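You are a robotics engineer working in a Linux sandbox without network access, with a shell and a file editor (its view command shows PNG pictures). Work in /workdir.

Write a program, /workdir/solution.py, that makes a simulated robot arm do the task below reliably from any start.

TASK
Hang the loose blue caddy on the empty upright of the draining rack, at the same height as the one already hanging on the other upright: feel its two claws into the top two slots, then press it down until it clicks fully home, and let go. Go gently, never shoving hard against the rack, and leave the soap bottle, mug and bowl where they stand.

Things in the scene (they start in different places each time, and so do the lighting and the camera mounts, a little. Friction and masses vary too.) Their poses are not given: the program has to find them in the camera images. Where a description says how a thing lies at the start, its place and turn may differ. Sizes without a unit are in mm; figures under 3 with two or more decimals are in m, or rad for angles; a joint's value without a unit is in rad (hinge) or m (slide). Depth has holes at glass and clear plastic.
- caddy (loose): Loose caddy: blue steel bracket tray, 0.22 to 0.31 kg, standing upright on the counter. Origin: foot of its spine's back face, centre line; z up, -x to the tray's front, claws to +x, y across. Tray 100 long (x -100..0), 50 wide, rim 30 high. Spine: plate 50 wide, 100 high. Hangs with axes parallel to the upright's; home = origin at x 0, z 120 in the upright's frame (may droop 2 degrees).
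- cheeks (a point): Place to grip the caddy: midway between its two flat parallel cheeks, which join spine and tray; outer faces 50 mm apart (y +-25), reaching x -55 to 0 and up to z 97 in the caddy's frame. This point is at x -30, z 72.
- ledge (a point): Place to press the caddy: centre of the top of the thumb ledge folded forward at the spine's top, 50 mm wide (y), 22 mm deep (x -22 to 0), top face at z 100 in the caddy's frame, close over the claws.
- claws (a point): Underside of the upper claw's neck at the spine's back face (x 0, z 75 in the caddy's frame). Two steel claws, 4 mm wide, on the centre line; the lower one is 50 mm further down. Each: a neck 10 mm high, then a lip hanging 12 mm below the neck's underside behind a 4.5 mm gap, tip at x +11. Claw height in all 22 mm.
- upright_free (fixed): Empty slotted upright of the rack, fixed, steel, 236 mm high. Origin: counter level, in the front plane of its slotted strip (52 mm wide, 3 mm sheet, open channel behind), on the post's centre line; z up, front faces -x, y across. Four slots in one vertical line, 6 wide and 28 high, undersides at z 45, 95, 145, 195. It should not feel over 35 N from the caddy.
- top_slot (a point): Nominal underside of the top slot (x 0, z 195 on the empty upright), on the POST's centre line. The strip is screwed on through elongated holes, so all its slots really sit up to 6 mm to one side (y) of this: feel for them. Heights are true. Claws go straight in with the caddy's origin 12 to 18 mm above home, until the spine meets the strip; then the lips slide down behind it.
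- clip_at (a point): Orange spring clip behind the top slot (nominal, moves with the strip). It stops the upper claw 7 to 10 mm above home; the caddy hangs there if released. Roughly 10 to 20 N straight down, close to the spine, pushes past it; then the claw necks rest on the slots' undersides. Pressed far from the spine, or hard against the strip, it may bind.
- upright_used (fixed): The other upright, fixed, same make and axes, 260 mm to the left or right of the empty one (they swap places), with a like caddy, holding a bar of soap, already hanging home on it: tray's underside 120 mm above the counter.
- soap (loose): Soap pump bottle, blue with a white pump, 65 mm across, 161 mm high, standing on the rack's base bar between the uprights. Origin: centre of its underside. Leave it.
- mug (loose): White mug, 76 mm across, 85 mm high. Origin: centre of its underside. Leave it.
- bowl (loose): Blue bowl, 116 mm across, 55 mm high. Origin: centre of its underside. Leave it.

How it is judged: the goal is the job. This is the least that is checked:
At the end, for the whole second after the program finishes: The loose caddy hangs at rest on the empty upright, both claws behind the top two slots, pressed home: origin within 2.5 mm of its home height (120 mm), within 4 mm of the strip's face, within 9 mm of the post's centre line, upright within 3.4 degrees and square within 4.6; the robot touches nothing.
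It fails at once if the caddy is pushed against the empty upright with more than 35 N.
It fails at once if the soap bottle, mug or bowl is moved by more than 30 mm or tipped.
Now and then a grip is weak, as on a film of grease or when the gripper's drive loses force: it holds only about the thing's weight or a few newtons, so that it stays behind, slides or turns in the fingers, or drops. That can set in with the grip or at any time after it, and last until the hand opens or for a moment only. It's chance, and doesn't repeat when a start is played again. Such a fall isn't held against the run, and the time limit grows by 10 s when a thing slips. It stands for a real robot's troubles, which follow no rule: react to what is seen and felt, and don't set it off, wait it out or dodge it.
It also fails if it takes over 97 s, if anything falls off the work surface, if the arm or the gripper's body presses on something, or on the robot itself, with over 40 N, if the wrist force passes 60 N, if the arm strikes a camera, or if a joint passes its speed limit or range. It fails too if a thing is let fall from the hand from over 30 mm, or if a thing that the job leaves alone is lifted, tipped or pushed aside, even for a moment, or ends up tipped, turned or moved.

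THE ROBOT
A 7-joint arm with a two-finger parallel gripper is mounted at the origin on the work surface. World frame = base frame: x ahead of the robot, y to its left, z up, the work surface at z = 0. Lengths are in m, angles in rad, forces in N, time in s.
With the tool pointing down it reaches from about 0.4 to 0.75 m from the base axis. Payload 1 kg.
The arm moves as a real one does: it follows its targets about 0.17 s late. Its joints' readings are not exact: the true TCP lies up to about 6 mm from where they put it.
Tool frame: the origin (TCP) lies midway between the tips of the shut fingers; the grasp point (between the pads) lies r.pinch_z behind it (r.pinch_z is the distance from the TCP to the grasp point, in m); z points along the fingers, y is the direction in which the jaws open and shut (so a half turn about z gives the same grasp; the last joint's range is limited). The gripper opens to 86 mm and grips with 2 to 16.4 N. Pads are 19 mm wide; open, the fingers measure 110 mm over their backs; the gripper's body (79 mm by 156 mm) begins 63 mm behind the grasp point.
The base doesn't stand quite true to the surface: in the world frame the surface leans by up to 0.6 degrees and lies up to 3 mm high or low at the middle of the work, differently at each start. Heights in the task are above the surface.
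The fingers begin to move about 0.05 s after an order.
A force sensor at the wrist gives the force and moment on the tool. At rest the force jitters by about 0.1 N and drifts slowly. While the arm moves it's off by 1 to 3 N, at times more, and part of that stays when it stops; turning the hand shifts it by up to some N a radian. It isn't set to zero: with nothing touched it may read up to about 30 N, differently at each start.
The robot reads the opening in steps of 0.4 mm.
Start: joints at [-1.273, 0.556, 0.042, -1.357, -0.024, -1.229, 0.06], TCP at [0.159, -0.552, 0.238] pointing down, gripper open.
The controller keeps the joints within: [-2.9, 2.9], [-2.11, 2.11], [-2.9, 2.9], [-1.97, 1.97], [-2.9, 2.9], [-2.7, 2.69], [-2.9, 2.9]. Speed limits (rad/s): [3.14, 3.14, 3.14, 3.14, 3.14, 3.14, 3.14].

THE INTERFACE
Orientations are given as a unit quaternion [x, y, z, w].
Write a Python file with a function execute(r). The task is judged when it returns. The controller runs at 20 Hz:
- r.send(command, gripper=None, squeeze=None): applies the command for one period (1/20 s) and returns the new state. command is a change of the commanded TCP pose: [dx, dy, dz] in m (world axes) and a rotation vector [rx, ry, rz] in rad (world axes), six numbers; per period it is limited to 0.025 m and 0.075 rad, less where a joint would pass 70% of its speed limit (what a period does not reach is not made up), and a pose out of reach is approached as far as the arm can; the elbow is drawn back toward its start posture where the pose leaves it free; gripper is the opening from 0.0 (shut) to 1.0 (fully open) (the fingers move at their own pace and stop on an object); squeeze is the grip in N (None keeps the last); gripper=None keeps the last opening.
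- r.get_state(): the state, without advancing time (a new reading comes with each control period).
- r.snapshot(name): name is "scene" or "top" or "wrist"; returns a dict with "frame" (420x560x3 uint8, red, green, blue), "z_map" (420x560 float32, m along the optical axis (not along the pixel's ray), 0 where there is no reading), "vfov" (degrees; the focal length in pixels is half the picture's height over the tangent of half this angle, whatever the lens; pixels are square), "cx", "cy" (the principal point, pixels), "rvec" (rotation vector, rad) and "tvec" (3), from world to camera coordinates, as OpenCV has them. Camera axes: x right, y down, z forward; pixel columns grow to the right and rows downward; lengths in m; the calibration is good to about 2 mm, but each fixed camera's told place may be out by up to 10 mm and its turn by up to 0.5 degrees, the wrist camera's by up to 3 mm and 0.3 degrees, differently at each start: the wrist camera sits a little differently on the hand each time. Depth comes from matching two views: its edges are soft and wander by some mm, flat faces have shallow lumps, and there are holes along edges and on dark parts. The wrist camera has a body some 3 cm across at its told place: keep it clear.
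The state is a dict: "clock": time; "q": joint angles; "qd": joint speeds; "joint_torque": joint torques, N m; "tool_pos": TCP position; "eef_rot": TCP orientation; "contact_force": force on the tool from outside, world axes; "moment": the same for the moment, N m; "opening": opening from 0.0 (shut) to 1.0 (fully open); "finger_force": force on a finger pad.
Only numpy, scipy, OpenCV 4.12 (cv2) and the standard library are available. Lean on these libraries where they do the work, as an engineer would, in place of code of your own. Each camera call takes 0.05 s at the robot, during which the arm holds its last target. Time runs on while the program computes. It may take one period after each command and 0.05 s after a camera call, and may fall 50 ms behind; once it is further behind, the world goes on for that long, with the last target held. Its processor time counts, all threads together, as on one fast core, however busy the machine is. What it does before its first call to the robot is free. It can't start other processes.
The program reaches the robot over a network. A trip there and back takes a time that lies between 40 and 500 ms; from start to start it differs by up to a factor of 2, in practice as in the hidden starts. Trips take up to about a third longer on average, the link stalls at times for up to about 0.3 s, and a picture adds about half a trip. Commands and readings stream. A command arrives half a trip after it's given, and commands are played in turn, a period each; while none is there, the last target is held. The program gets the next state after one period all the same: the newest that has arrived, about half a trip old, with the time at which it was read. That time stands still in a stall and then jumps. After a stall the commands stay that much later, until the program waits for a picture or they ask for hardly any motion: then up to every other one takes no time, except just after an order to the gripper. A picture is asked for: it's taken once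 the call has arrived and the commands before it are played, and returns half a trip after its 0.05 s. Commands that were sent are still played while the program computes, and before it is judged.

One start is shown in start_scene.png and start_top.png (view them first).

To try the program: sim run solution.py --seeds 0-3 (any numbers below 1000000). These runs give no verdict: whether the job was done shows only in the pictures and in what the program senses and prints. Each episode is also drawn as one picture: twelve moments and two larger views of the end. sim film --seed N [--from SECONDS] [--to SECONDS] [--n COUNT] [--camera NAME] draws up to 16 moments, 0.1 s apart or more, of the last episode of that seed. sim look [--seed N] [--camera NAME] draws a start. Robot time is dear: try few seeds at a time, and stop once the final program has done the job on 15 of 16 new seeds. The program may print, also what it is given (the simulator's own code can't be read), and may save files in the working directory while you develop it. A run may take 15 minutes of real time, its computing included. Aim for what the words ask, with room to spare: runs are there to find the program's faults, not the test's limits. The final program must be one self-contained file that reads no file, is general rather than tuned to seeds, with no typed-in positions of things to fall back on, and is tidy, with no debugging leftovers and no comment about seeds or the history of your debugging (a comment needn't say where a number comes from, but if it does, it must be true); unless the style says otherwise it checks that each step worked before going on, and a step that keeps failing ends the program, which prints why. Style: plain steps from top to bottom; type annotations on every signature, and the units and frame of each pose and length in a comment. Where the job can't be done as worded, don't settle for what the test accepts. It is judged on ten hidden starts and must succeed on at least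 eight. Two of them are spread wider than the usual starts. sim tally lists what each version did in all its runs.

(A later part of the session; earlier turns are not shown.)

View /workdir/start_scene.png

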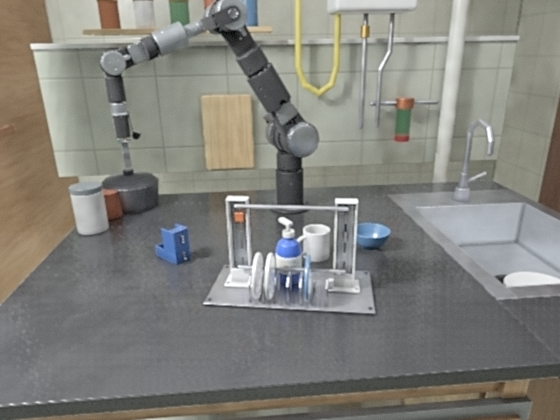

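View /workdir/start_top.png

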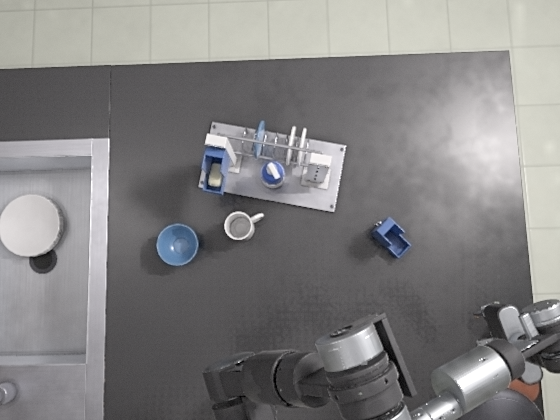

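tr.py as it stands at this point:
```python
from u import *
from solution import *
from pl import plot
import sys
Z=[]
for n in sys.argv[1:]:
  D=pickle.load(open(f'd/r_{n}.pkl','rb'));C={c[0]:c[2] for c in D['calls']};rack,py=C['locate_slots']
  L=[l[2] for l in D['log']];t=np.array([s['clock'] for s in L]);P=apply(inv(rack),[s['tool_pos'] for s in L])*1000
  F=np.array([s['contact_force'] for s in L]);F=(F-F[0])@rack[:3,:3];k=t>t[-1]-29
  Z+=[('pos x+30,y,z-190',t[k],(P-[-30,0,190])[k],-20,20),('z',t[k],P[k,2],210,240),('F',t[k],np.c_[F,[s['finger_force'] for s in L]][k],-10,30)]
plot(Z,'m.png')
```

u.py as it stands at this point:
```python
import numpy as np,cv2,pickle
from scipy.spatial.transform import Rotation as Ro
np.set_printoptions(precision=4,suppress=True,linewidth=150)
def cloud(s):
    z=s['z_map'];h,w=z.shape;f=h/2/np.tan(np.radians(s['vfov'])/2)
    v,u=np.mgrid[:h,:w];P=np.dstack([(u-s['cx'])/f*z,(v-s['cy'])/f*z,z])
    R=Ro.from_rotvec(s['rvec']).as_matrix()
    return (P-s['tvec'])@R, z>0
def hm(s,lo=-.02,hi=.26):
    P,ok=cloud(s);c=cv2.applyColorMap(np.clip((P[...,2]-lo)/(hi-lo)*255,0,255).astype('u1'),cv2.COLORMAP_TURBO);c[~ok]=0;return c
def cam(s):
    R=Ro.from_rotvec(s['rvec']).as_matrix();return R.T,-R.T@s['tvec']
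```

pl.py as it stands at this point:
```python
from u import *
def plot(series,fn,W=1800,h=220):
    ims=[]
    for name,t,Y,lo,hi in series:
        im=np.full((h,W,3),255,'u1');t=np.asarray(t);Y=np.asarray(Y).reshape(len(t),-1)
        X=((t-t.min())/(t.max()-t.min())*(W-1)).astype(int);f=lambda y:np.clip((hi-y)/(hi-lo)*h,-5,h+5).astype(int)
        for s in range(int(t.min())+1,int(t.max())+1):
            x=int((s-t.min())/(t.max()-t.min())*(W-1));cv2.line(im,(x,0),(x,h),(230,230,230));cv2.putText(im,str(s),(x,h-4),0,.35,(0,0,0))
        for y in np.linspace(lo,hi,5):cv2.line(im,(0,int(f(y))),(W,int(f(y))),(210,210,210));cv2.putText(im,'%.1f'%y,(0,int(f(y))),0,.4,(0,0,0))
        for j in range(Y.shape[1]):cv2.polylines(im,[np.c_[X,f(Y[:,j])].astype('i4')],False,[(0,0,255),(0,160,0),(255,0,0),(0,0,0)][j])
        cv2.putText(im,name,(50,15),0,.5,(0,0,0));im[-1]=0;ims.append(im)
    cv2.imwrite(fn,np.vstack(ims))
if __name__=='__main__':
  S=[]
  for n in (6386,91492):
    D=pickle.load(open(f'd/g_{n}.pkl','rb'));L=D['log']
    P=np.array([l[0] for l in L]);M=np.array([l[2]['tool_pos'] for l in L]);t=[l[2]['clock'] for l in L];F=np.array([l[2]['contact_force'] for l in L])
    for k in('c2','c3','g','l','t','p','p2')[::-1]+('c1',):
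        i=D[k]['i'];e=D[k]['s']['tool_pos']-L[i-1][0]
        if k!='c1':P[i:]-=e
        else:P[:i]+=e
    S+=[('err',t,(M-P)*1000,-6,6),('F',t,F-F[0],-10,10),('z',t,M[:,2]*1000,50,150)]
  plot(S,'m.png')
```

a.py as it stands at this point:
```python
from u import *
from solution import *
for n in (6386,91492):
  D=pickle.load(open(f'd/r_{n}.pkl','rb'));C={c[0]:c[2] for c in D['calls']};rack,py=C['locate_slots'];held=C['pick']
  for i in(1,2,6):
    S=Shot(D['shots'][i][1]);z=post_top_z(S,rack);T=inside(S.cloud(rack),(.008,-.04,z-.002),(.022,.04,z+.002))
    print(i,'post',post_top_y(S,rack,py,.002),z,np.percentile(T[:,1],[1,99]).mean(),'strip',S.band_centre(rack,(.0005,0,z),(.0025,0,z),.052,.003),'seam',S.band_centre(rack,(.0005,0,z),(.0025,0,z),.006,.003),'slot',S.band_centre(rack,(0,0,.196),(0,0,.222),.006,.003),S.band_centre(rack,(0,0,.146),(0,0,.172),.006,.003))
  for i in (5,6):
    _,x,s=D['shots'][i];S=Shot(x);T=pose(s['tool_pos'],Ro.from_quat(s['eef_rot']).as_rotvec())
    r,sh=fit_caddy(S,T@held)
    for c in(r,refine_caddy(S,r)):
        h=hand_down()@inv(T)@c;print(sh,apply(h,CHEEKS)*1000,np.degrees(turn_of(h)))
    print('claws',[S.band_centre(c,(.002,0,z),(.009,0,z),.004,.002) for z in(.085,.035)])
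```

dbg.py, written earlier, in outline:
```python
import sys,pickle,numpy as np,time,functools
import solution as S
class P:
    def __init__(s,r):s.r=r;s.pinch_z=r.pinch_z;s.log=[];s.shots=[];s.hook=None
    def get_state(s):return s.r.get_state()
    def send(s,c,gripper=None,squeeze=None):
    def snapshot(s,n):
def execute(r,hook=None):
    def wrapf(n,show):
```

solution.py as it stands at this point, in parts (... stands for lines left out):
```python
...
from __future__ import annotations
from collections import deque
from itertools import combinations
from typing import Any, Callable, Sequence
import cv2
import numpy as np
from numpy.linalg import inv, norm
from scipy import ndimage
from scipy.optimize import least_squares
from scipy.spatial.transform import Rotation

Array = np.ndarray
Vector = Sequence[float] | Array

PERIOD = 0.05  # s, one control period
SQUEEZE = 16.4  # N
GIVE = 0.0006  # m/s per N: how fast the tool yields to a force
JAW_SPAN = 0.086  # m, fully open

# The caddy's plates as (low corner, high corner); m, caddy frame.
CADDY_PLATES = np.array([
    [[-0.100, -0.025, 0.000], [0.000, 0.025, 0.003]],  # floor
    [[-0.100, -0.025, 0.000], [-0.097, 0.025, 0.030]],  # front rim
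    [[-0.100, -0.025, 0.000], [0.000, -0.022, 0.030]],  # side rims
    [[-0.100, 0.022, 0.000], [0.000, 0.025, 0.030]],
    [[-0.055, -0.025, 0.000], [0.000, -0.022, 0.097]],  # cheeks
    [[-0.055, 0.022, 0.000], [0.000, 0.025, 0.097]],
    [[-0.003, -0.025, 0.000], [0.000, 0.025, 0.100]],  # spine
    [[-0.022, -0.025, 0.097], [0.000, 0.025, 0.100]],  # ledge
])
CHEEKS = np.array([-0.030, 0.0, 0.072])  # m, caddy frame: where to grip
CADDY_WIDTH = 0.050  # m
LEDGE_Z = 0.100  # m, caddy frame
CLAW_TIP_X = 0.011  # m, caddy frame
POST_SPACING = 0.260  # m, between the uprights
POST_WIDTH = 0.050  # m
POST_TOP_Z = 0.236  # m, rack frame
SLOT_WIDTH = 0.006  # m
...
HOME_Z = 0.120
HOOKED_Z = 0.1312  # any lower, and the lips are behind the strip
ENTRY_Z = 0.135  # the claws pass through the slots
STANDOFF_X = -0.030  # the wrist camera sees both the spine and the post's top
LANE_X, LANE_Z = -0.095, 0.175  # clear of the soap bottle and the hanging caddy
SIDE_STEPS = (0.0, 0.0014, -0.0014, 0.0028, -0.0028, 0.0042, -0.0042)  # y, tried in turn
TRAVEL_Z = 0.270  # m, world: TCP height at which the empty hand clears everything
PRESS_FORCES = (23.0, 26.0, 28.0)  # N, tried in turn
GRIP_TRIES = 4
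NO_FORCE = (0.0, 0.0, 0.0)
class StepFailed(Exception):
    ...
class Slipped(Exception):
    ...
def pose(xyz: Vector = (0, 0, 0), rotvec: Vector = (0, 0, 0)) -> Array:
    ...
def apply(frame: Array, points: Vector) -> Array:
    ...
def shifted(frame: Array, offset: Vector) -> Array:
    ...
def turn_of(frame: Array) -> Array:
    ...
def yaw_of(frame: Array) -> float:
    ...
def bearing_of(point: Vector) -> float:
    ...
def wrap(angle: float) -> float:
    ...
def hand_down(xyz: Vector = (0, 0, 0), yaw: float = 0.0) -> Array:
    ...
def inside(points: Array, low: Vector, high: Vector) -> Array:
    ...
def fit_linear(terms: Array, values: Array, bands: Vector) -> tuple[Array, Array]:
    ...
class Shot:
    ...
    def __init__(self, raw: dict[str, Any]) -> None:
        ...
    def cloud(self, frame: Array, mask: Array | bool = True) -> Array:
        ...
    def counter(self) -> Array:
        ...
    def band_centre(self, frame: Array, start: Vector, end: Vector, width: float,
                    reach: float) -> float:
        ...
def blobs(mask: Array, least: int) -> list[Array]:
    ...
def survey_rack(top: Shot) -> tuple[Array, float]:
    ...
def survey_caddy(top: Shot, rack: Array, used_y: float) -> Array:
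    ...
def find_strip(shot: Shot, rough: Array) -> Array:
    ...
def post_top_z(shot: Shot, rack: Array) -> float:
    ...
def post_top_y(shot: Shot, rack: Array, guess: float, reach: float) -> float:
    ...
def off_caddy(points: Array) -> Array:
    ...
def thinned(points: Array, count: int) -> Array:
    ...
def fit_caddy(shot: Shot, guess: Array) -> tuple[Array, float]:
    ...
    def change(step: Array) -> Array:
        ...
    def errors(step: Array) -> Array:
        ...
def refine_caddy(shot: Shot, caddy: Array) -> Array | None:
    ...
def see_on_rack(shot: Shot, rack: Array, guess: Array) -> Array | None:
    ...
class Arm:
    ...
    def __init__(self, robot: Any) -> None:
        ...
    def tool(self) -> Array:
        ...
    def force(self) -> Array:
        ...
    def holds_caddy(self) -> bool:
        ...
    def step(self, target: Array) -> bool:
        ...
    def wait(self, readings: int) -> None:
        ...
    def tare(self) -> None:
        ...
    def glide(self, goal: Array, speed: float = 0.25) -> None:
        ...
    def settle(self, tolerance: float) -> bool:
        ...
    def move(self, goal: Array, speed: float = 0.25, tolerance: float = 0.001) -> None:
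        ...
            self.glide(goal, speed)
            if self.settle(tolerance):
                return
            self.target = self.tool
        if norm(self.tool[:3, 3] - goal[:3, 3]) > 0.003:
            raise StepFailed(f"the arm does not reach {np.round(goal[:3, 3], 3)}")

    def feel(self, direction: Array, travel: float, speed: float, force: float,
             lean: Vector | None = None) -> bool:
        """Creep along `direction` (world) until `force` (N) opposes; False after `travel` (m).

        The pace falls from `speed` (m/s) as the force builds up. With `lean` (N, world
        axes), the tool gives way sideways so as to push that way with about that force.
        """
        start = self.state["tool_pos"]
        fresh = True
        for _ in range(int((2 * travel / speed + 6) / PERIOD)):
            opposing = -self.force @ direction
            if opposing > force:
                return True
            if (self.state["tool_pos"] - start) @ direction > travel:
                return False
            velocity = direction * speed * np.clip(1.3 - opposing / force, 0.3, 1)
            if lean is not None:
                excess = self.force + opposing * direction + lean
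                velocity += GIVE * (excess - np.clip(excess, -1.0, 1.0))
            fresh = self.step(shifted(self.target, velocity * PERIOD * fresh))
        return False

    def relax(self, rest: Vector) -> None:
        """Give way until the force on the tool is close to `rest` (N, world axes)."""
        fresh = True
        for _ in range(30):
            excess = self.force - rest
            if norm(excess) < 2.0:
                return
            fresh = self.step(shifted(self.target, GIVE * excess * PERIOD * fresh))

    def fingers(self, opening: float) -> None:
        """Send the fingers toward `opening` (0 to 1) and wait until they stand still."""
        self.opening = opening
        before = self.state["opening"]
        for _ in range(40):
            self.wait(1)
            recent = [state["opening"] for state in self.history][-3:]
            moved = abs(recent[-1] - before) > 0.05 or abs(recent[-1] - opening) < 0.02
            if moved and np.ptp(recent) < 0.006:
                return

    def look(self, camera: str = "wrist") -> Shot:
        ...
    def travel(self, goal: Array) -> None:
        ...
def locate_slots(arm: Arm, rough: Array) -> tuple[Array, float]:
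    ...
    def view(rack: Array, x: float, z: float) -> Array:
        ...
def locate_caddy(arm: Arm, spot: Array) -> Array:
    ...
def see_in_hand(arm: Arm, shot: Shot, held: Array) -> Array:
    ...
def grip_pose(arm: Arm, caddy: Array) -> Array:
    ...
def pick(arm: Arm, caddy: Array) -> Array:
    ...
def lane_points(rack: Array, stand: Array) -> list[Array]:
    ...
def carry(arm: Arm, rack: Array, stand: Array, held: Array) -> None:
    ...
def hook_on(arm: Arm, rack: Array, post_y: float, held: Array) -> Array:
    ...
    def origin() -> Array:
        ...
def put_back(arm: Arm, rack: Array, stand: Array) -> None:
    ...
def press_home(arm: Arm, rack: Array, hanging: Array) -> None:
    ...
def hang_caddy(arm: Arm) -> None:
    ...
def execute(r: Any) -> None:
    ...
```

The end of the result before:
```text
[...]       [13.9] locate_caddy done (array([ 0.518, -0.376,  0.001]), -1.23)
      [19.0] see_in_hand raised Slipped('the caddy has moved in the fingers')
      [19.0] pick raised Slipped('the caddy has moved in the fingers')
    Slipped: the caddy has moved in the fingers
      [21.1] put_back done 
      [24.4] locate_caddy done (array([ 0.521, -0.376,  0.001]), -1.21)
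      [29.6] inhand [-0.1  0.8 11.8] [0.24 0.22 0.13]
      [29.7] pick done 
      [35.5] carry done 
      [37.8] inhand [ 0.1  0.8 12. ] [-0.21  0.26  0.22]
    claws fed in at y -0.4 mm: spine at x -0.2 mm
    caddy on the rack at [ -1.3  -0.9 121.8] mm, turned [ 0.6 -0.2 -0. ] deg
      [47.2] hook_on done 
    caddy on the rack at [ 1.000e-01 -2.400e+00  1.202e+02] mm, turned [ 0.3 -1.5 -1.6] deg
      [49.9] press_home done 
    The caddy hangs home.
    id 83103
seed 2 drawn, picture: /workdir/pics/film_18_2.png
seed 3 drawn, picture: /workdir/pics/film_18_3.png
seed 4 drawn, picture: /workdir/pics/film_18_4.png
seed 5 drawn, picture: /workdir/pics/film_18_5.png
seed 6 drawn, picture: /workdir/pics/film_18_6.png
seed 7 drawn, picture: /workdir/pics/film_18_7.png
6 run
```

```bash
cd /workdir; python3 tr.py 38477 44123; cp m.png m2.png; cat > a.py <<'E'
from u import *
from solution import *
from pl import plot
Z=[];ims=[]
for n,t0,t1 in((44123,14,21),(83103,15,22)):
  D=pickle.load(open(f'd/r_{n}.pkl','rb'));L=[l[2] for l in D['log'] if t0<l[2]['clock']<t1];t=[s['clock'] for s in L]
  F=np.array([s['contact_force'] for s in L]);M=np.array([s['moment'] for s in L])
  Z+=[('F',t,np.c_[F-F[0],[s['finger_force'] for s in L]],-5,20),('z, opening',t,np.c_[[s['tool_pos'][2]*1000 for s in L],[s['opening']*86 for s in L]],45,90)]
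  ims+=[D['shots'][i][1]['frame'][...,::-1] for i in(5,)]+[D['shots'][-1][1]['frame'][...,::-1]]
  _,x,s=D['shots'][5];S=Shot(x);T=pose(s['tool_pos'],Ro.from_quat(s['eef_rot']).as_rotvec());c,sh=fit_caddy(S,T@hand_down()@pose([.03,0,-.0605]));h=hand_down()@inv(T)@c;print(sh,apply(h,CHEEKS)*1000,np.degrees(turn_of(h)))
plot(Z,'m.png');a=cv2.imread('m.png');cv2.imwrite('m.png',np.vstack([a,cv2.resize(np.hstack(ims),(1800,338))]))
for n in (38477,10495,72821,59884,44123,83103):
  D=pickle.load(open(f'd/r_{n}.pkl','rb'));C={c[0]:c[2] for c in D['calls']};rack,py=C['locate_slots']
  S=Shot(D['shots'][0][1]);r,uy=survey_rack(S);P=S.cloud(S.counter()@r)
  for i in(1,):
    S=Shot(D['shots'][i][1]);P=S.cloud(rack)
    for nm,lo,hi in(('bottle',(-.15,uy/2-.07,.15),(0,uy/2+.07,.2)),('ledge',(-.018,uy-.02,.2),(-.005,uy+.02,.23)),('soap',(-.11,uy-.03,.13),(-.06,uy+.03,.2))):
        Q=inside(P,lo,hi)
        if len(Q)>10:print(n,nm,len(Q),np.percentile(Q[:,2],[50,99]),Q[:,0].min())
  L=[l[2] for l in D['log']];k=[i for i,s in enumerate(L) if s['finger_force']>15];i0=k[0]
  s=[s for nm,x,s in D['shots']][5];R=Ro.from_quat(s['eef_rot']);print('  dM',R.inv().apply(s['moment']-L[i0-8]['moment']),R.inv().apply(s['contact_force']-L[i0-8]['contact_force']))
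E
python3 a.py
```

View /workdir/m.png

View /workdir/m2.png

```text
0.9981515711645101 [ 1.6612 -0.7997 -3.3011] [0.1376 0.0176 0.3274]
0.9806201550387597 [ 0.0978  0.8435 -3.3044] [0.2876 0.2102 0.3941]
38477 bottle 1082 [0.1679 0.17  ] -0.14996774419008624
38477 soap 1193 [0.1431 0.1536] -0.10507355577372668
  dM [-0.0087  0.0165  0.0016] [0.076  0.1717 2.3872]
10495 bottle 1064 [0.168 0.17 ] -0.1485798369209813
10495 soap 1627 [0.1442 0.1539] -0.10690311005586783
  dM [0.0076 0.023  0.0126] [ 0.1074 -0.0466  2.5958]
72821 bottle 1126 [0.1683 0.1705] -0.12664126912622437
72821 soap 1040 [0.1422 0.1533] -0.10177695287864191
  dM [ 0.0018  0.022  -0.0034] [0.2753 0.0335 2.4535]
59884 bottle 1048 [0.1687 0.1709] -0.1445309778785795
59884 soap 359 [0.1466 0.1539] -0.10353020504208255
  dM [-0.0032  0.0416  0.0036] [ 0.2516 -0.0002  2.8962]
44123 bottle 1113 [0.1681 0.1704] -0.14995055731609525
44123 soap 472 [0.1391 0.1502] -0.09732180007247926
  dM [-0.2004  0.0493 -0.0192] [0.1384 0.981  1.527 ]
83103 bottle 1132 [0.1687 0.1708] -0.049327467693766835
83103 soap 1046 [0.1423 0.1529] -0.10119797231564143
  dM [-0.0246 -0.0464  0.0141] [-0.682   0.1368  0.4831]
```

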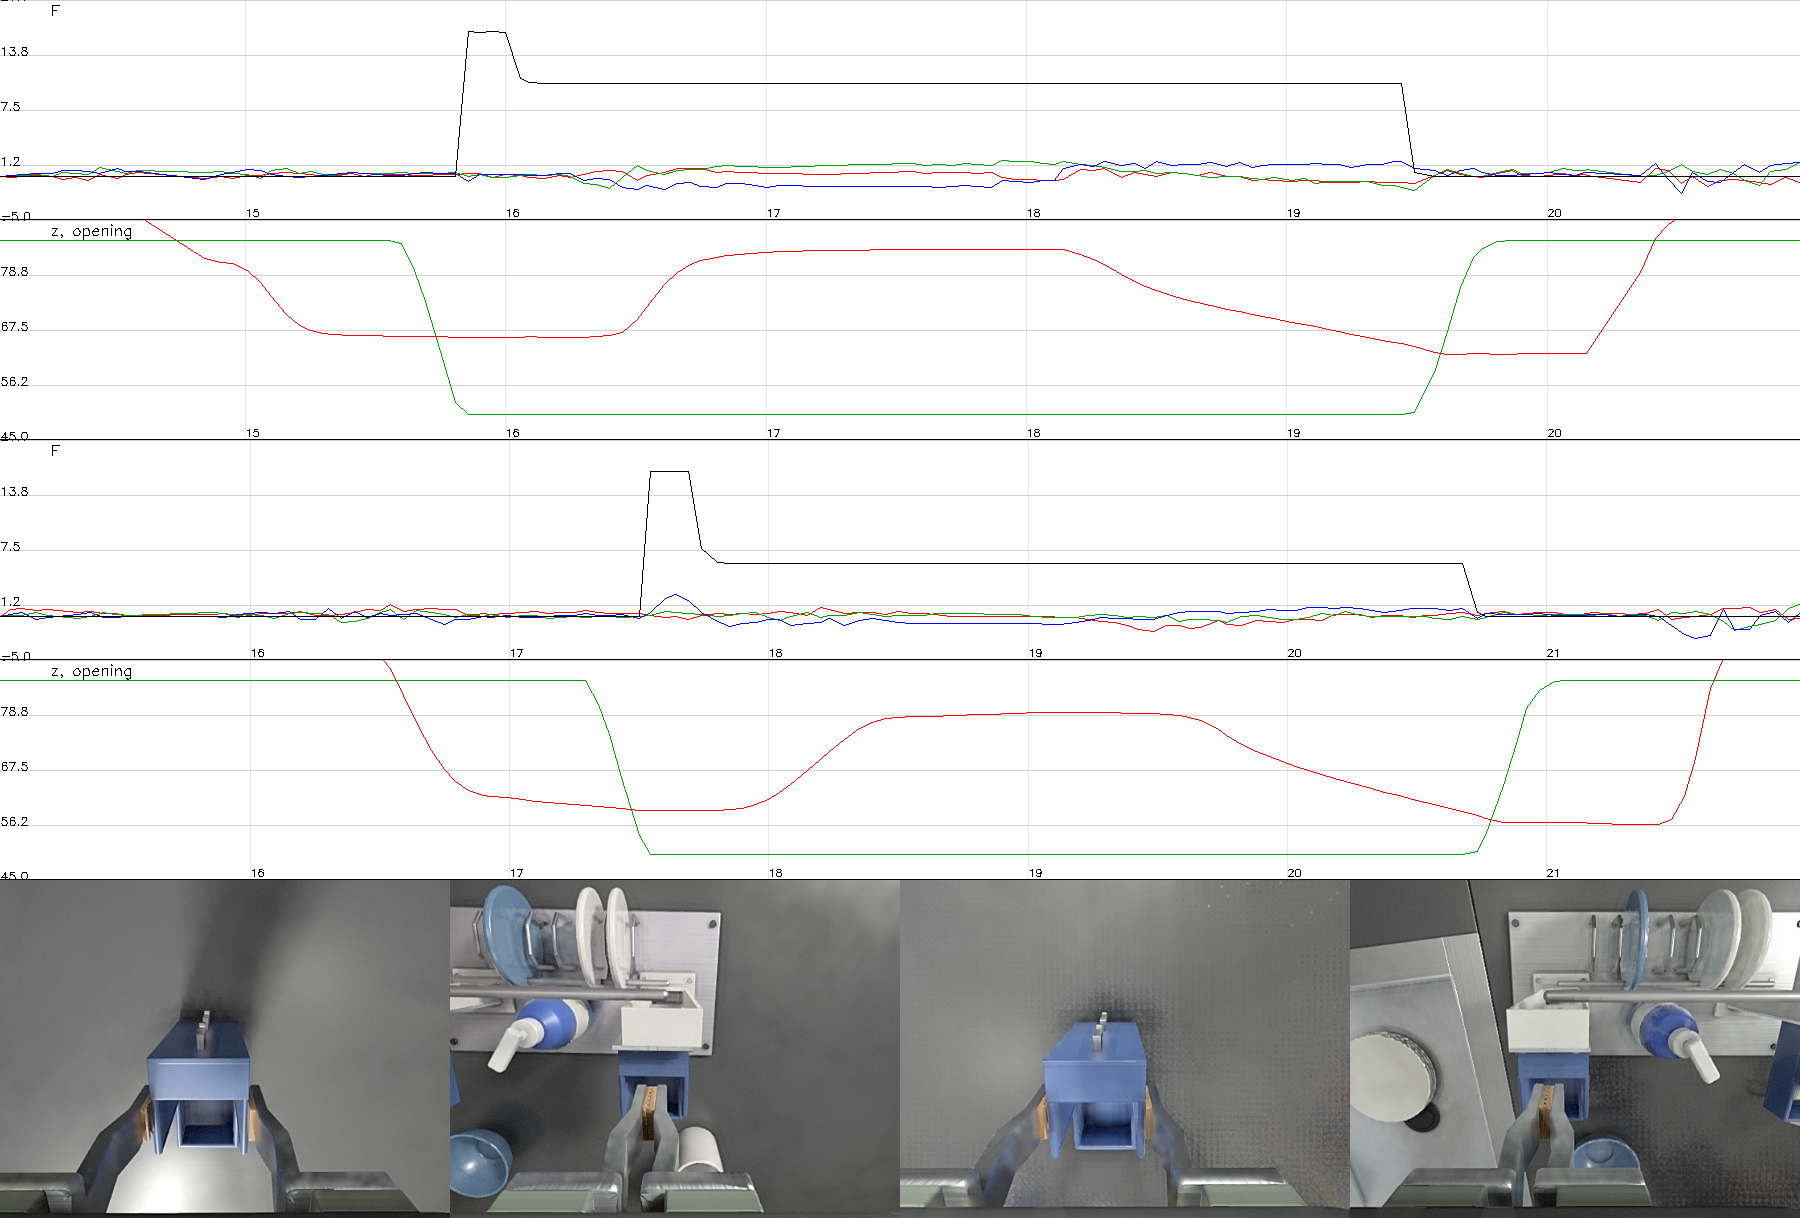

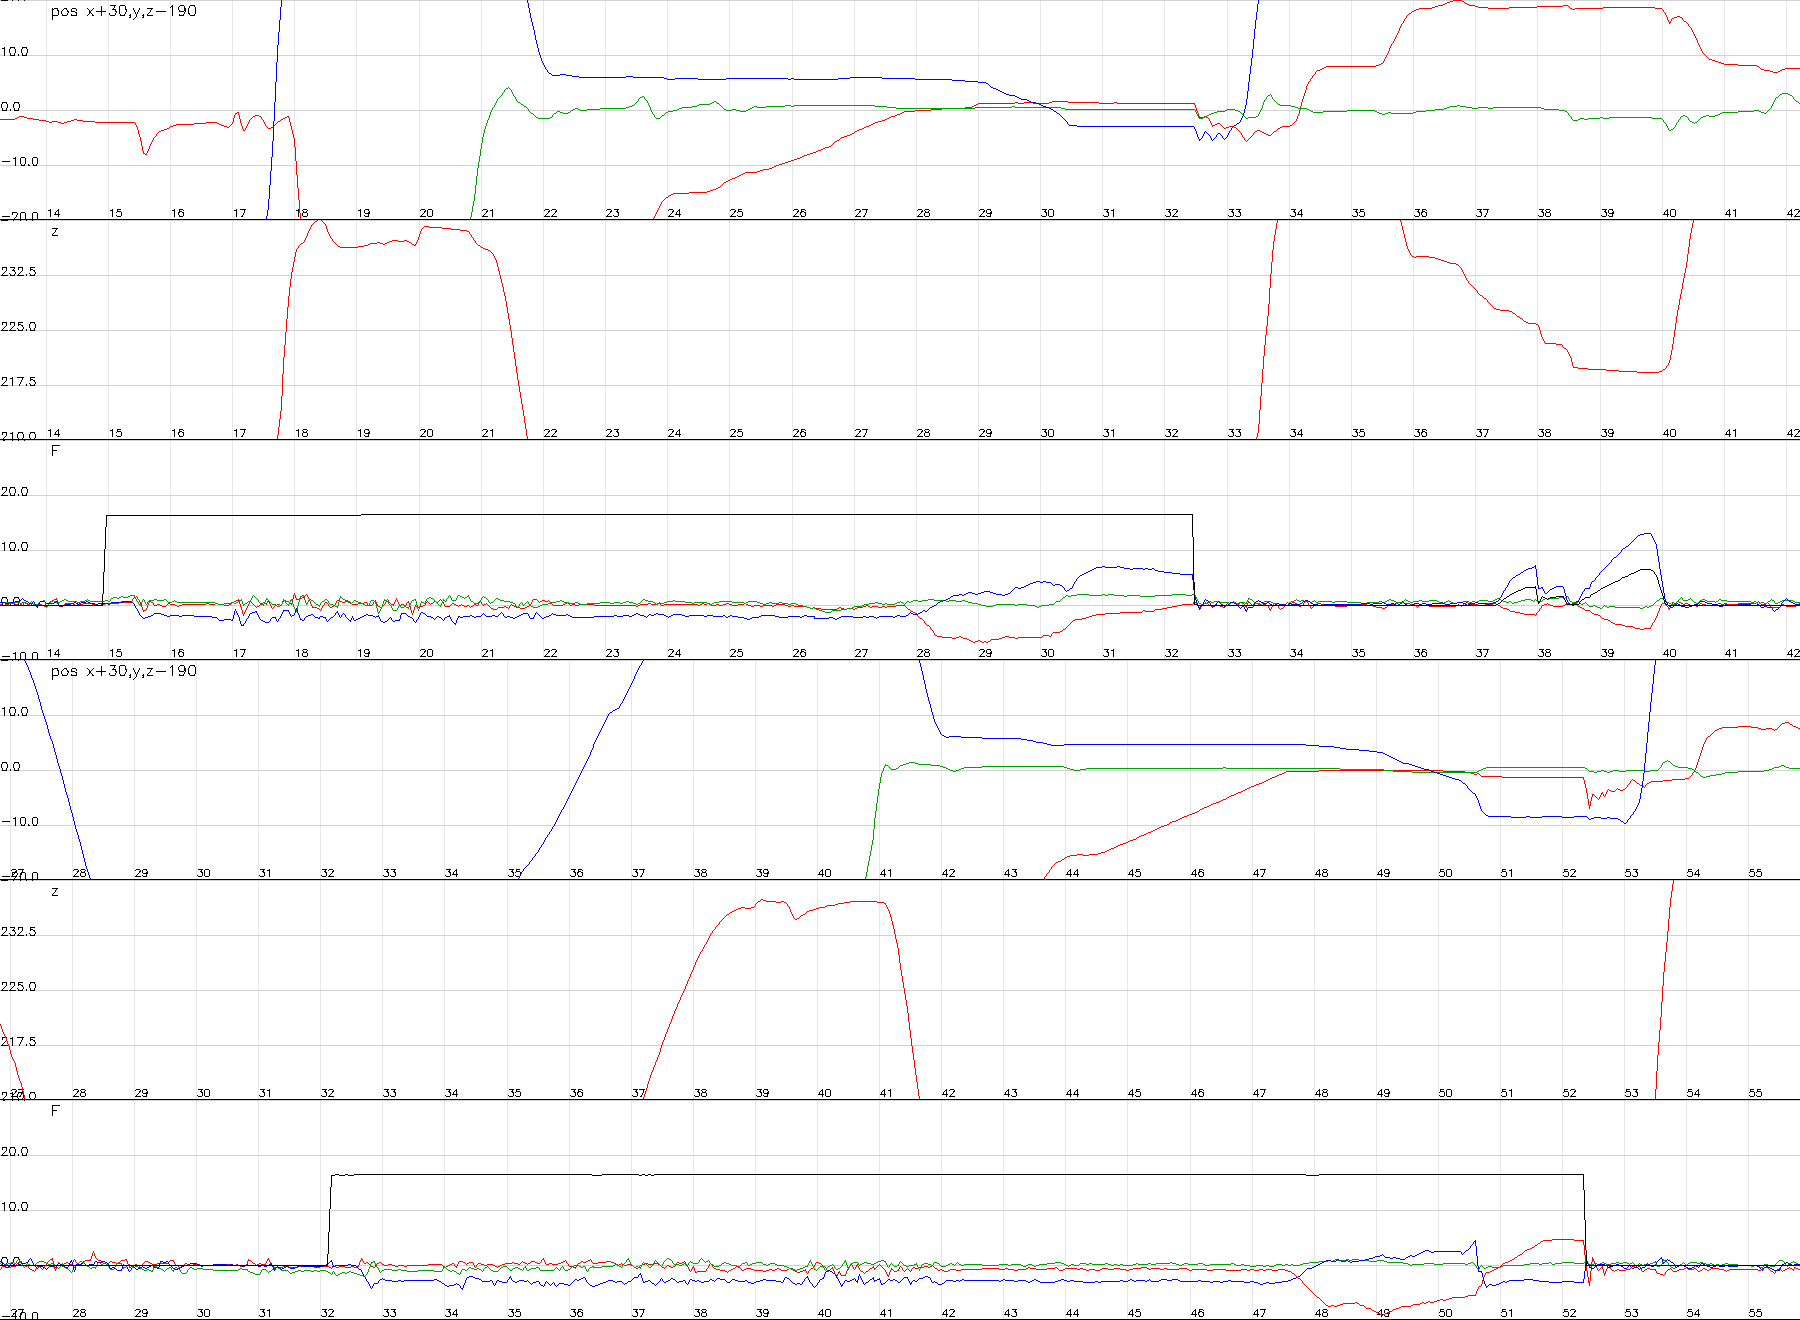

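```bash
cd /workdir; cat > tr.py <<'E'
from u import *
from solution import *
from pl import plot
import sys
Z=[]
for n in sys.argv[1:]:
  D=pickle.load(open(f'd/r_{n}.pkl','rb'));C={c[0]:c[2] for c in D['calls']};rack,py=C['locate_slots']
  L=[l[2] for l in D['log']];t=np.array([s['clock'] for s in L]);P=apply(inv(rack),[s['tool_pos'] for s in L])*1000
  i=[c[1] for c in D['calls'] if c[0]=='see_in_hand'][-1];t0=D['shots'][i][2]['clock'];j=np.searchsorted(t,t0)
  T=np.cumsum([l[0][:3] for l in D['log']],0)@rack[:3,:3]*1000;T+=P[j]-T[j]
  F=np.array([s['contact_force'] for s in L]);F=(F-F[0])@rack[:3,:3];k=t>t0
  Z+=[('target-pos',t[k],(T-P)[k],-8,8),('pos x+30,y,z-190',t[k],(P-[-30,0,190]-np.outer(P[:,2]>212,[18,0,35]))[k],-12,12),('F',t[k],np.c_[F,[s['finger_force'] for s in L]][k],-10,18)]
plot(Z,'m.png')
E
python3 tr.py 38477 44123
```

View /workdir/m.png

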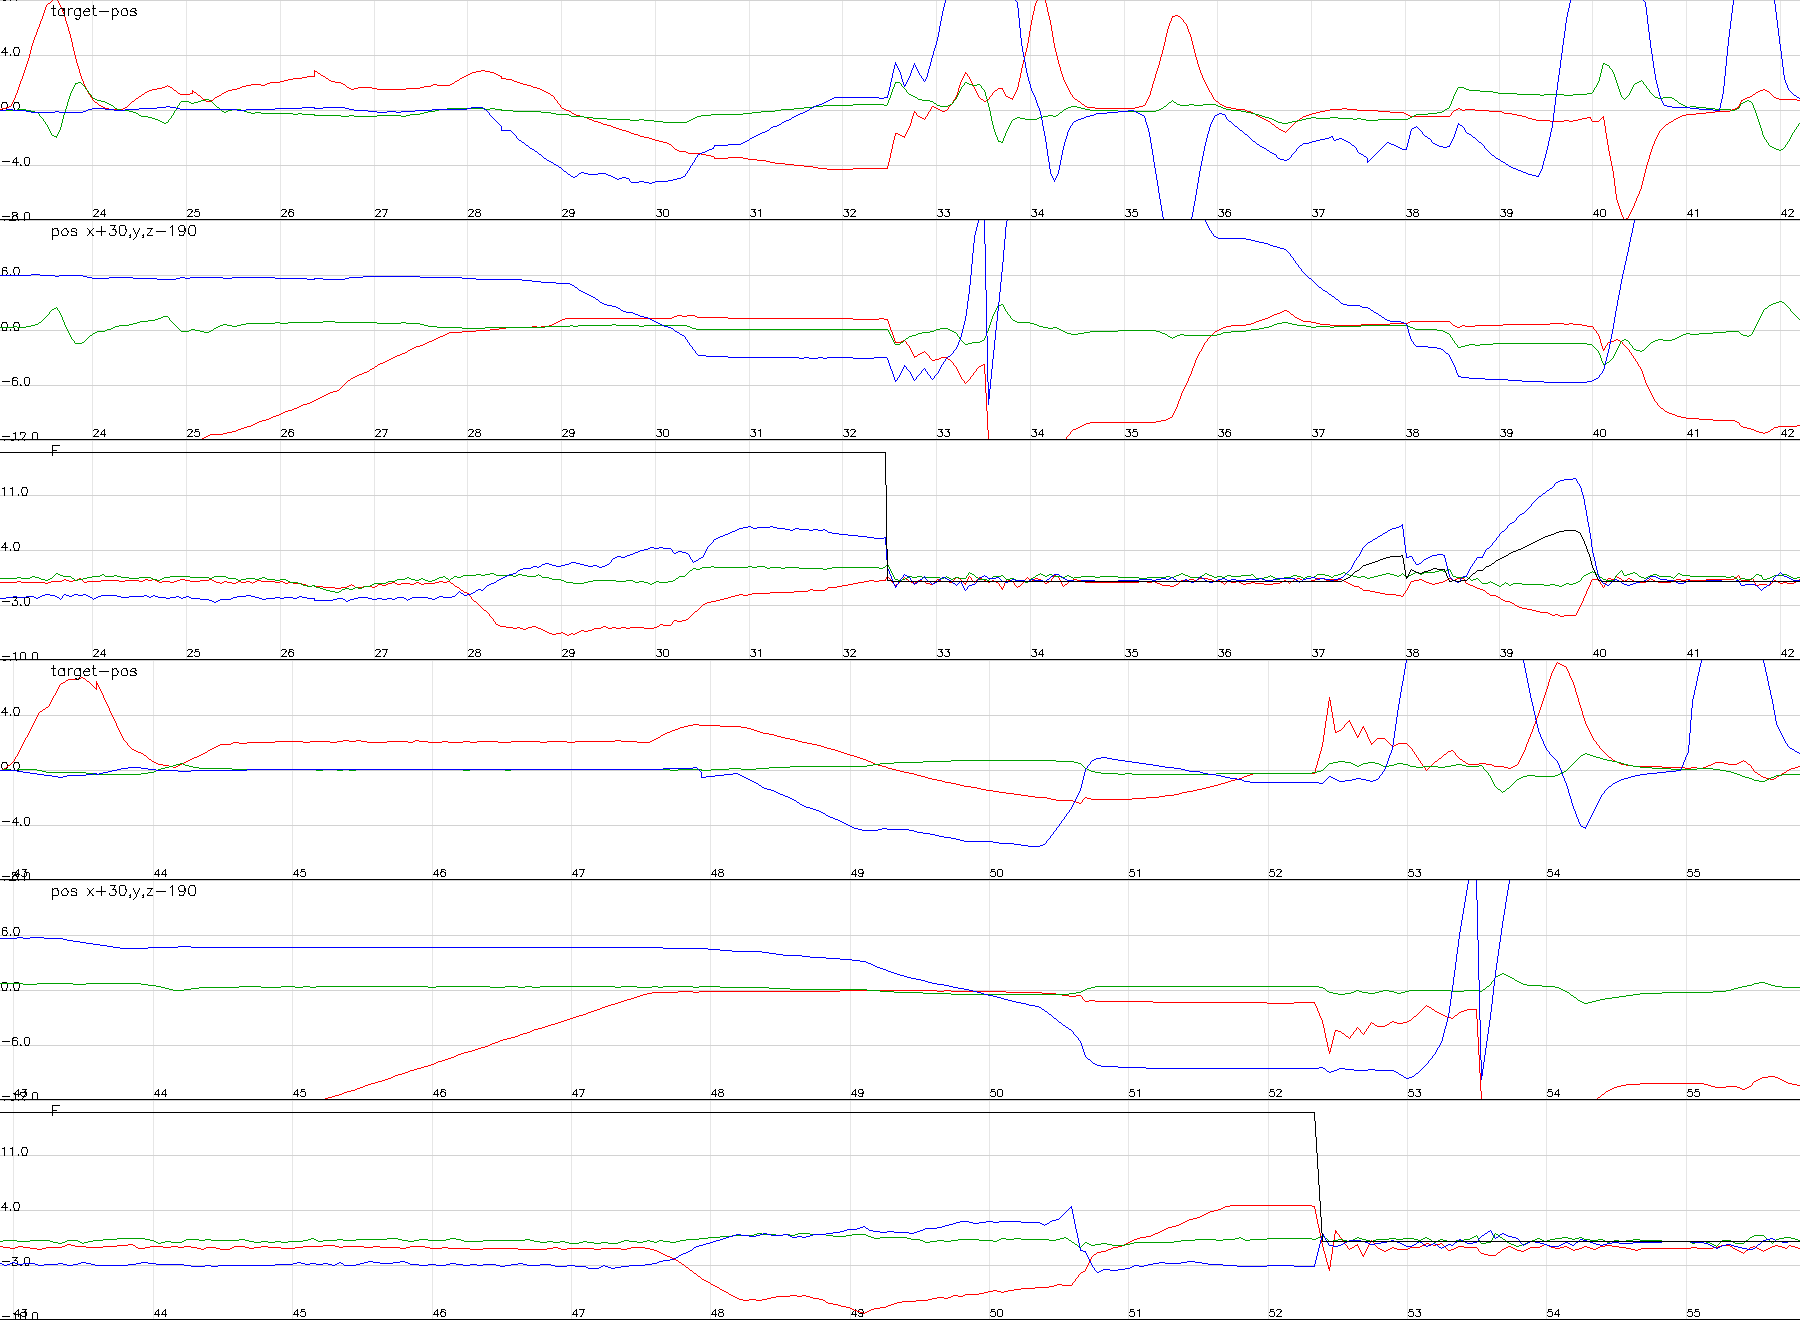

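```bash
cd /workdir; python3 - <<'E'
s=open('solution.py').read()
def rep(a,b,new):
    global s
    i=s.index(a);j=s.index(b,i);s=s[:i]+new+s[j:]
s=s.replace("GIVE = 0.0006  # m/s per N: how fast the tool yields to a force","GIVE = 0.0005  # m per N: how far the tool yields to a force")
rep("    def feel(","    def fingers(",'''    def feel(self, direction: Array, travel: float, speed: float, force: float,
             lean: Vector | None = None) -> bool:
        """Creep along `direction` (world) until `force` (N) opposes; False after `travel` (m).

        The pace falls from `speed` (m/s) as the force builds up. With `lean` (N, world
        axes), the tool gives way sideways so as to push that way with about that force.
        """
        start = self.state["tool_pos"]
        lead = self.target[:3, 3] - start
        ahead = lead @ direction
        aside = lead - ahead * direction
        fresh = True
        for _ in range(int((2 * travel / speed + 6) / PERIOD)):
            opposing = -self.force @ direction
            if opposing > force:
                return True
            if (self.state["tool_pos"] - start) @ direction > travel:
                return False
            if fresh:
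                ahead += speed * PERIOD * np.clip(1.3 - opposing / force, 0.3, 1)
            if lean is not None:
                excess = self.force + opposing * direction + lean
                aside += 0.2 * (GIVE * (excess - np.clip(excess, -0.7, 0.7)) - aside)
            place = start + ahead * direction + aside
            fresh = self.step(shifted(self.target, place - self.target[:3, 3]))
        return False

    def relax(self, rest: Vector) -> None:
        """Give way until the force on the tool is close to `rest` (N, world axes)."""
        for count in range(20):
            excess = self.force - rest
            place = self.state["tool_pos"] + GIVE * excess
            self.step(shifted(self.target, 0.3 * (place - self.target[:3, 3])))
            if count >= 5 and norm(excess) < 2.5:
                return

''')
open('solution.py','w').write(s)
E
cat > drop.py <<'E'
import sys,numpy as np
sys.path.insert(0,'/workdir')
import dbg,solution as S
def execute(r):
    st={'n':0,'k':0}
    def hook(p,g,q):
        if p.stage in('carry','hook_on'):
            st['n']+=1
            when=[45,80,120,150,65,135][int(p.shots[0][1]['frame'].sum())%6]
            if when<=st['n']<when+10:
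                if st['n']==when:print('DROP',when,p.stage,r.get_state()['tool_pos'])
                return .62,q
        if p.stage=='pick' and st['n']:raise S.StepFailed('end of test')
        return g,q
    dbg.execute(r,hook)
E
sim run drop.py --seeds 8-13 | grep -v peaks
```

```text
seed 8: ran (33.45 s, 0.26 s of it while the program computed)
  printed:
      [7.4] locate_slots done (array([ 0.639,  0.024, -0.001]), 0.129, 0.0032)
      [10.3] locate_caddy done (array([ 0.422, -0.439,  0.001]), -1.37)
      [15.7] inhand [-0.3  1.  12.7] [-0.19 -0.54  0.15]
      [15.7] pick done 
      [20.5] carry done 
    DROP 135 hook_on [0.57956113 0.01537727 0.19400496]
      [23.0] see_in_hand raised Slipped('the caddy has moved in the fingers')
      [23.0] hook_on raised Slipped('the caddy has moved in the fingers')
    Slipped: the caddy has moved in the fingers
      [23.2] put_back raised Slipped('the caddy left the fingers')
      [32.1] locate_caddy done (array([ 0.605, -0.008,  0.015]), -0.13)
      [32.1] pick raised StepFailed('end of test')
    Stopped: end of test
    id 45979
seed 9: ran (35.42 s, 0.44 s of it while the program computed)
  printed:
      [7.2] locate_slots done (array([ 0.592,  0.005, -0.   ]), 0.115, -0.004)
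      [10.0] locate_caddy done (array([ 0.455, -0.421,  0.001]), -2.5)
      [16.7] inhand [-0.3 -1.6 14.5] [ 0.87 -0.38  0.39]
      [16.7] pick done 
      [22.9] carry done 
    DROP 150 hook_on [ 5.30239720e-01 -2.79383130e-04  1.92648607e-01]
      [25.1] hook_on raised Slipped('the caddy left the fingers')
    Slipped: the caddy left the fingers
      [34.0] locate_caddy done (array([0.562, 0.003, 0.008]), 0.12)
      [34.0] pick raised StepFailed('end of test')
    Stopped: end of test
    id 35469
seed 10: ran (37.49 s, 0.48 s of it while the program computed)
  printed:
      [7.5] locate_slots done (array([0.606, 0.136, 0.001]), -0.145, -0.0033)
      [10.8] locate_caddy done (array([ 0.367, -0.283,  0.001]), 1.15)
      [17.3] inhand [-0.7  2.4 12. ] [-1.22 -0.16 -0.14]
      [17.3] pick done 
      [22.4] carry done 
      [24.1] inhand [-0.8  2.1 12.4] [-1.1 -0.1 -0. ]
    DROP 150 hook_on [0.56146912 0.13842248 0.19557443]
      [25.8] hook_on raised Slipped('the caddy left the fingers')
    Slipped: the caddy left the fingers
      [36.1] locate_caddy done (array([0.585, 0.143, 0.009]), -0.04)
      [36.1] pick raised StepFailed('end of test')
    Stopped: end of test
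    id 69643
seed 11: ran (34.92 s, 0.4 s of it while the program computed)
  printed:
      [7.7] locate_slots done (array([ 0.583,  0.013, -0.003]), -0.212, 0.0025)
      [10.8] locate_caddy done (array([ 0.494, -0.365, -0.002]), 0.66)
      [16.9] inhand [ 0.3 -0.5 12.2] [-1.04 -0.14  0.28]
      [16.9] pick done 
      [21.1] carry done 
      [22.9] inhand [ 0.1 -0.7 12.6] [-1.43 -0.17  0.06]
    DROP 135 hook_on [0.53597111 0.02369619 0.19122988]
      [24.6] hook_on raised Slipped('the caddy left the fingers')
    Slipped: the caddy left the fingers
      [33.6] locate_caddy done (array([0.573, 0.021, 0.015]), -0.12)
      [33.6] pick raised StepFailed('end of test')
    Stopped: end of test
    id 27077
seed 12: ran (27.27 s, 0.23 s of it while the program computed)
  printed:
      [8.4] locate_slots done (array([0.568, 0.295, 0.004]), -0.143, 0.0026)
      [13.1] locate_caddy done (array([ 0.484, -0.437,  0.006]), -0.7)
      [17.6] inhand [-0.3  0.3 11.4] [ 0.22 -0.95 -0.07]
      [17.6] pick done 
    DROP 45 carry [ 0.34327433 -0.40046195  0.24011193]
      [20.6] carry raised Slipped('the caddy left the fingers')
    Slipped: the caddy left the fingers
      [25.9] locate_caddy raised StepFailed('the caddy does not stand upright')
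    Stopped: the caddy does not stand upright
    id 98958
seed 13: ran (28.86 s, 0.46 s of it while the program computed)
  printed:
      [6.8] locate_slots done (array([0.636, 0.114, 0.004]), -0.116, 0.0007)
      [10.6] locate_caddy done (array([ 0.481, -0.407,  0.002]), 1.66)
      [17.5] inhand [-0.6 -1.2 11.5] [-0.26  0.18 -0.35]
      [17.5] pick done 
    DROP 45 carry [ 0.48628028 -0.43328801  0.21712506]
      [20.5] carry raised Slipped('the caddy left the fingers')
    Slipped: the caddy left the fingers
      [27.5] locate_caddy raised StepFailed('the caddy does not stand upright')
    Stopped: the caddy does not stand upright
    id 16872
seed 8 drawn, picture: /workdir/pics/film_24_8.png
seed 9 drawn, picture: /workdir/pics/film_24_9.png
seed 10 drawn, picture: /workdir/pics/film_24_10.png
seed 11 drawn, picture: /workdir/pics/film_24_11.png
seed 12 drawn, picture: /workdir/pics/film_24_12.png
seed 13 drawn, picture: /workdir/pics/film_24_13.png
6 run
```

```bash
cd /workdir; python3 -c "
from u import *
A=[];B=[]
for n in (45979,35469,69643,27077,98958,16872):
    D=pickle.load(open(f'd/r_{n}.pkl','rb'));A.append(D['shots'][-1][1]['frame'][...,::-1]);B.append(D['shots'][-2][1]['frame'][...,::-1])
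cv2.imwrite('m.png',np.vstack([np.hstack(A[:3]),np.hstack(A[3:]),np.hstack(B[3:])]))"
```

View /workdir/m.png

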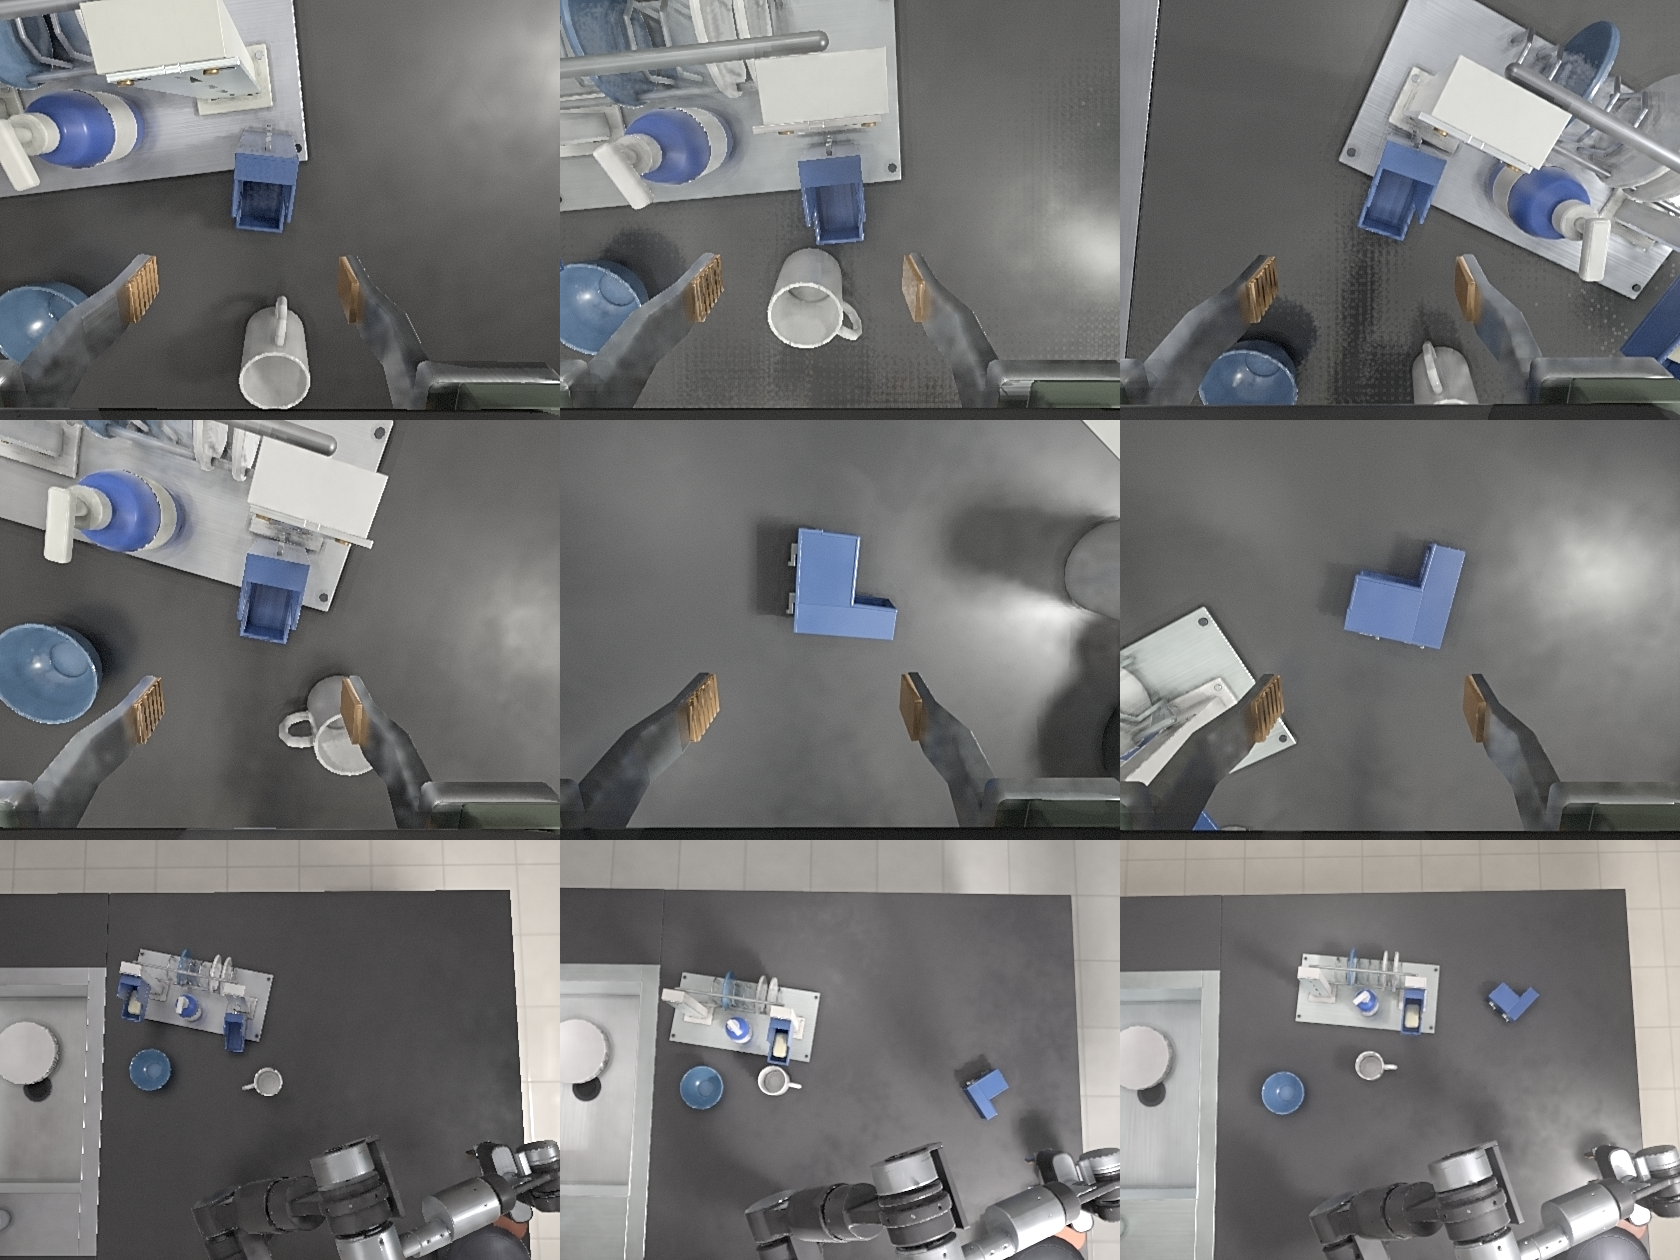

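```bash
cd /workdir; cat > a.py <<'E'
from u import *
import glob
A=[]
for f in glob.glob('d/r_*.pkl')+glob.glob('d/e_*.pkl'):
    for l in pickle.load(open(f,'rb'))['log'][::3]:
        s=l[2];w=s['tool_pos']-Ro.from_quat(s['eef_rot']).apply([0,0,.309])-[0,0,.282];A.append((s['q'][3],np.linalg.norm(w),s['q'][6],s['q'][2]))
A=np.array(A)
for q in np.arange(-1.98,-.3,.08):
    k=(A[:,0]>q)&(A[:,0]<q+.03)
    if k.any():print(round(q,2),k.sum(),np.percentile(A[k,1],[0,50,100]))
print(A.min(0),A.max(0))
D=pickle.load(open('d/e_6386.pkl','rb'));s=D['c1']['s'];P,ok=cloud(D['c1']);Q=(P[ok]-s['tool_pos'])@Ro.from_quat(s['eef_rot']).as_matrix()
for z in np.arange(-.1,0,.01):
    q=Q[(Q[:,2]>z)&(Q[:,2]<z+.01)]
    if len(q):print(round(z,2),len(q),np.percentile(q[:,0],[2,98]),np.percentile(abs(q[:,1]),[2,98]))
E
python3 a.py
```

```text
-1.98 63 [0.3773 0.4442 0.4674]
-1.9 49 [0.4251 0.4873 0.5034]
-1.82 83 [0.4585 0.5039 0.53  ]
-1.74 104 [0.4588 0.5363 0.5683]
-1.66 112 [0.5028 0.5557 0.5922]
-1.58 163 [0.5405 0.5768 0.5997]
-1.5 260 [0.5527 0.5981 0.6285]
-1.42 155 [0.575  0.6205 0.641 ]
-1.34 151 [0.5945 0.633  0.6702]
-1.26 112 [0.6157 0.6572 0.68  ]
-1.18 94 [0.6629 0.6816 0.6886]
-1.1 60 [0.6895 0.6983 0.7031]
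-1.02 24 [0.6993 0.7129 0.7183]
-0.94 17 [0.728  0.729  0.7326]
-0.86 2 [0.7442 0.7446 0.7451]
-0.78 1 [0.7599 0.7599 0.7599]
-0.62 5 [0.7783 0.781  0.7813]
[-1.9678  0.3773 -2.8255 -1.0442] [-0.4736  0.7926  2.865   0.4327]
-0.1 4493 [0.0139 0.0206] [0.0015 0.0669]
-0.09 6851 [0.0051 0.0181] [0.0369 0.0722]
-0.08 2527 [-0.0062  0.0143] [0.0425 0.0678]
-0.07 2682 [-0.0098  0.0085] [0.0457 0.057 ]
-0.06 2190 [-0.0145  0.0084] [0.0472 0.0586]
-0.05 2561 [-0.0145  0.0082] [0.0456 0.0597]
-0.04 1746 [-0.0215  0.0083] [0.0442 0.0634]
-0.03 1720 [-0.024   0.0081] [0.0414 0.0628]
-0.02 1006 [-0.026  0.008] [0.0414 0.0641]
-0.01 534 [-0.0675  0.0082] [0.0414 0.0834]
```

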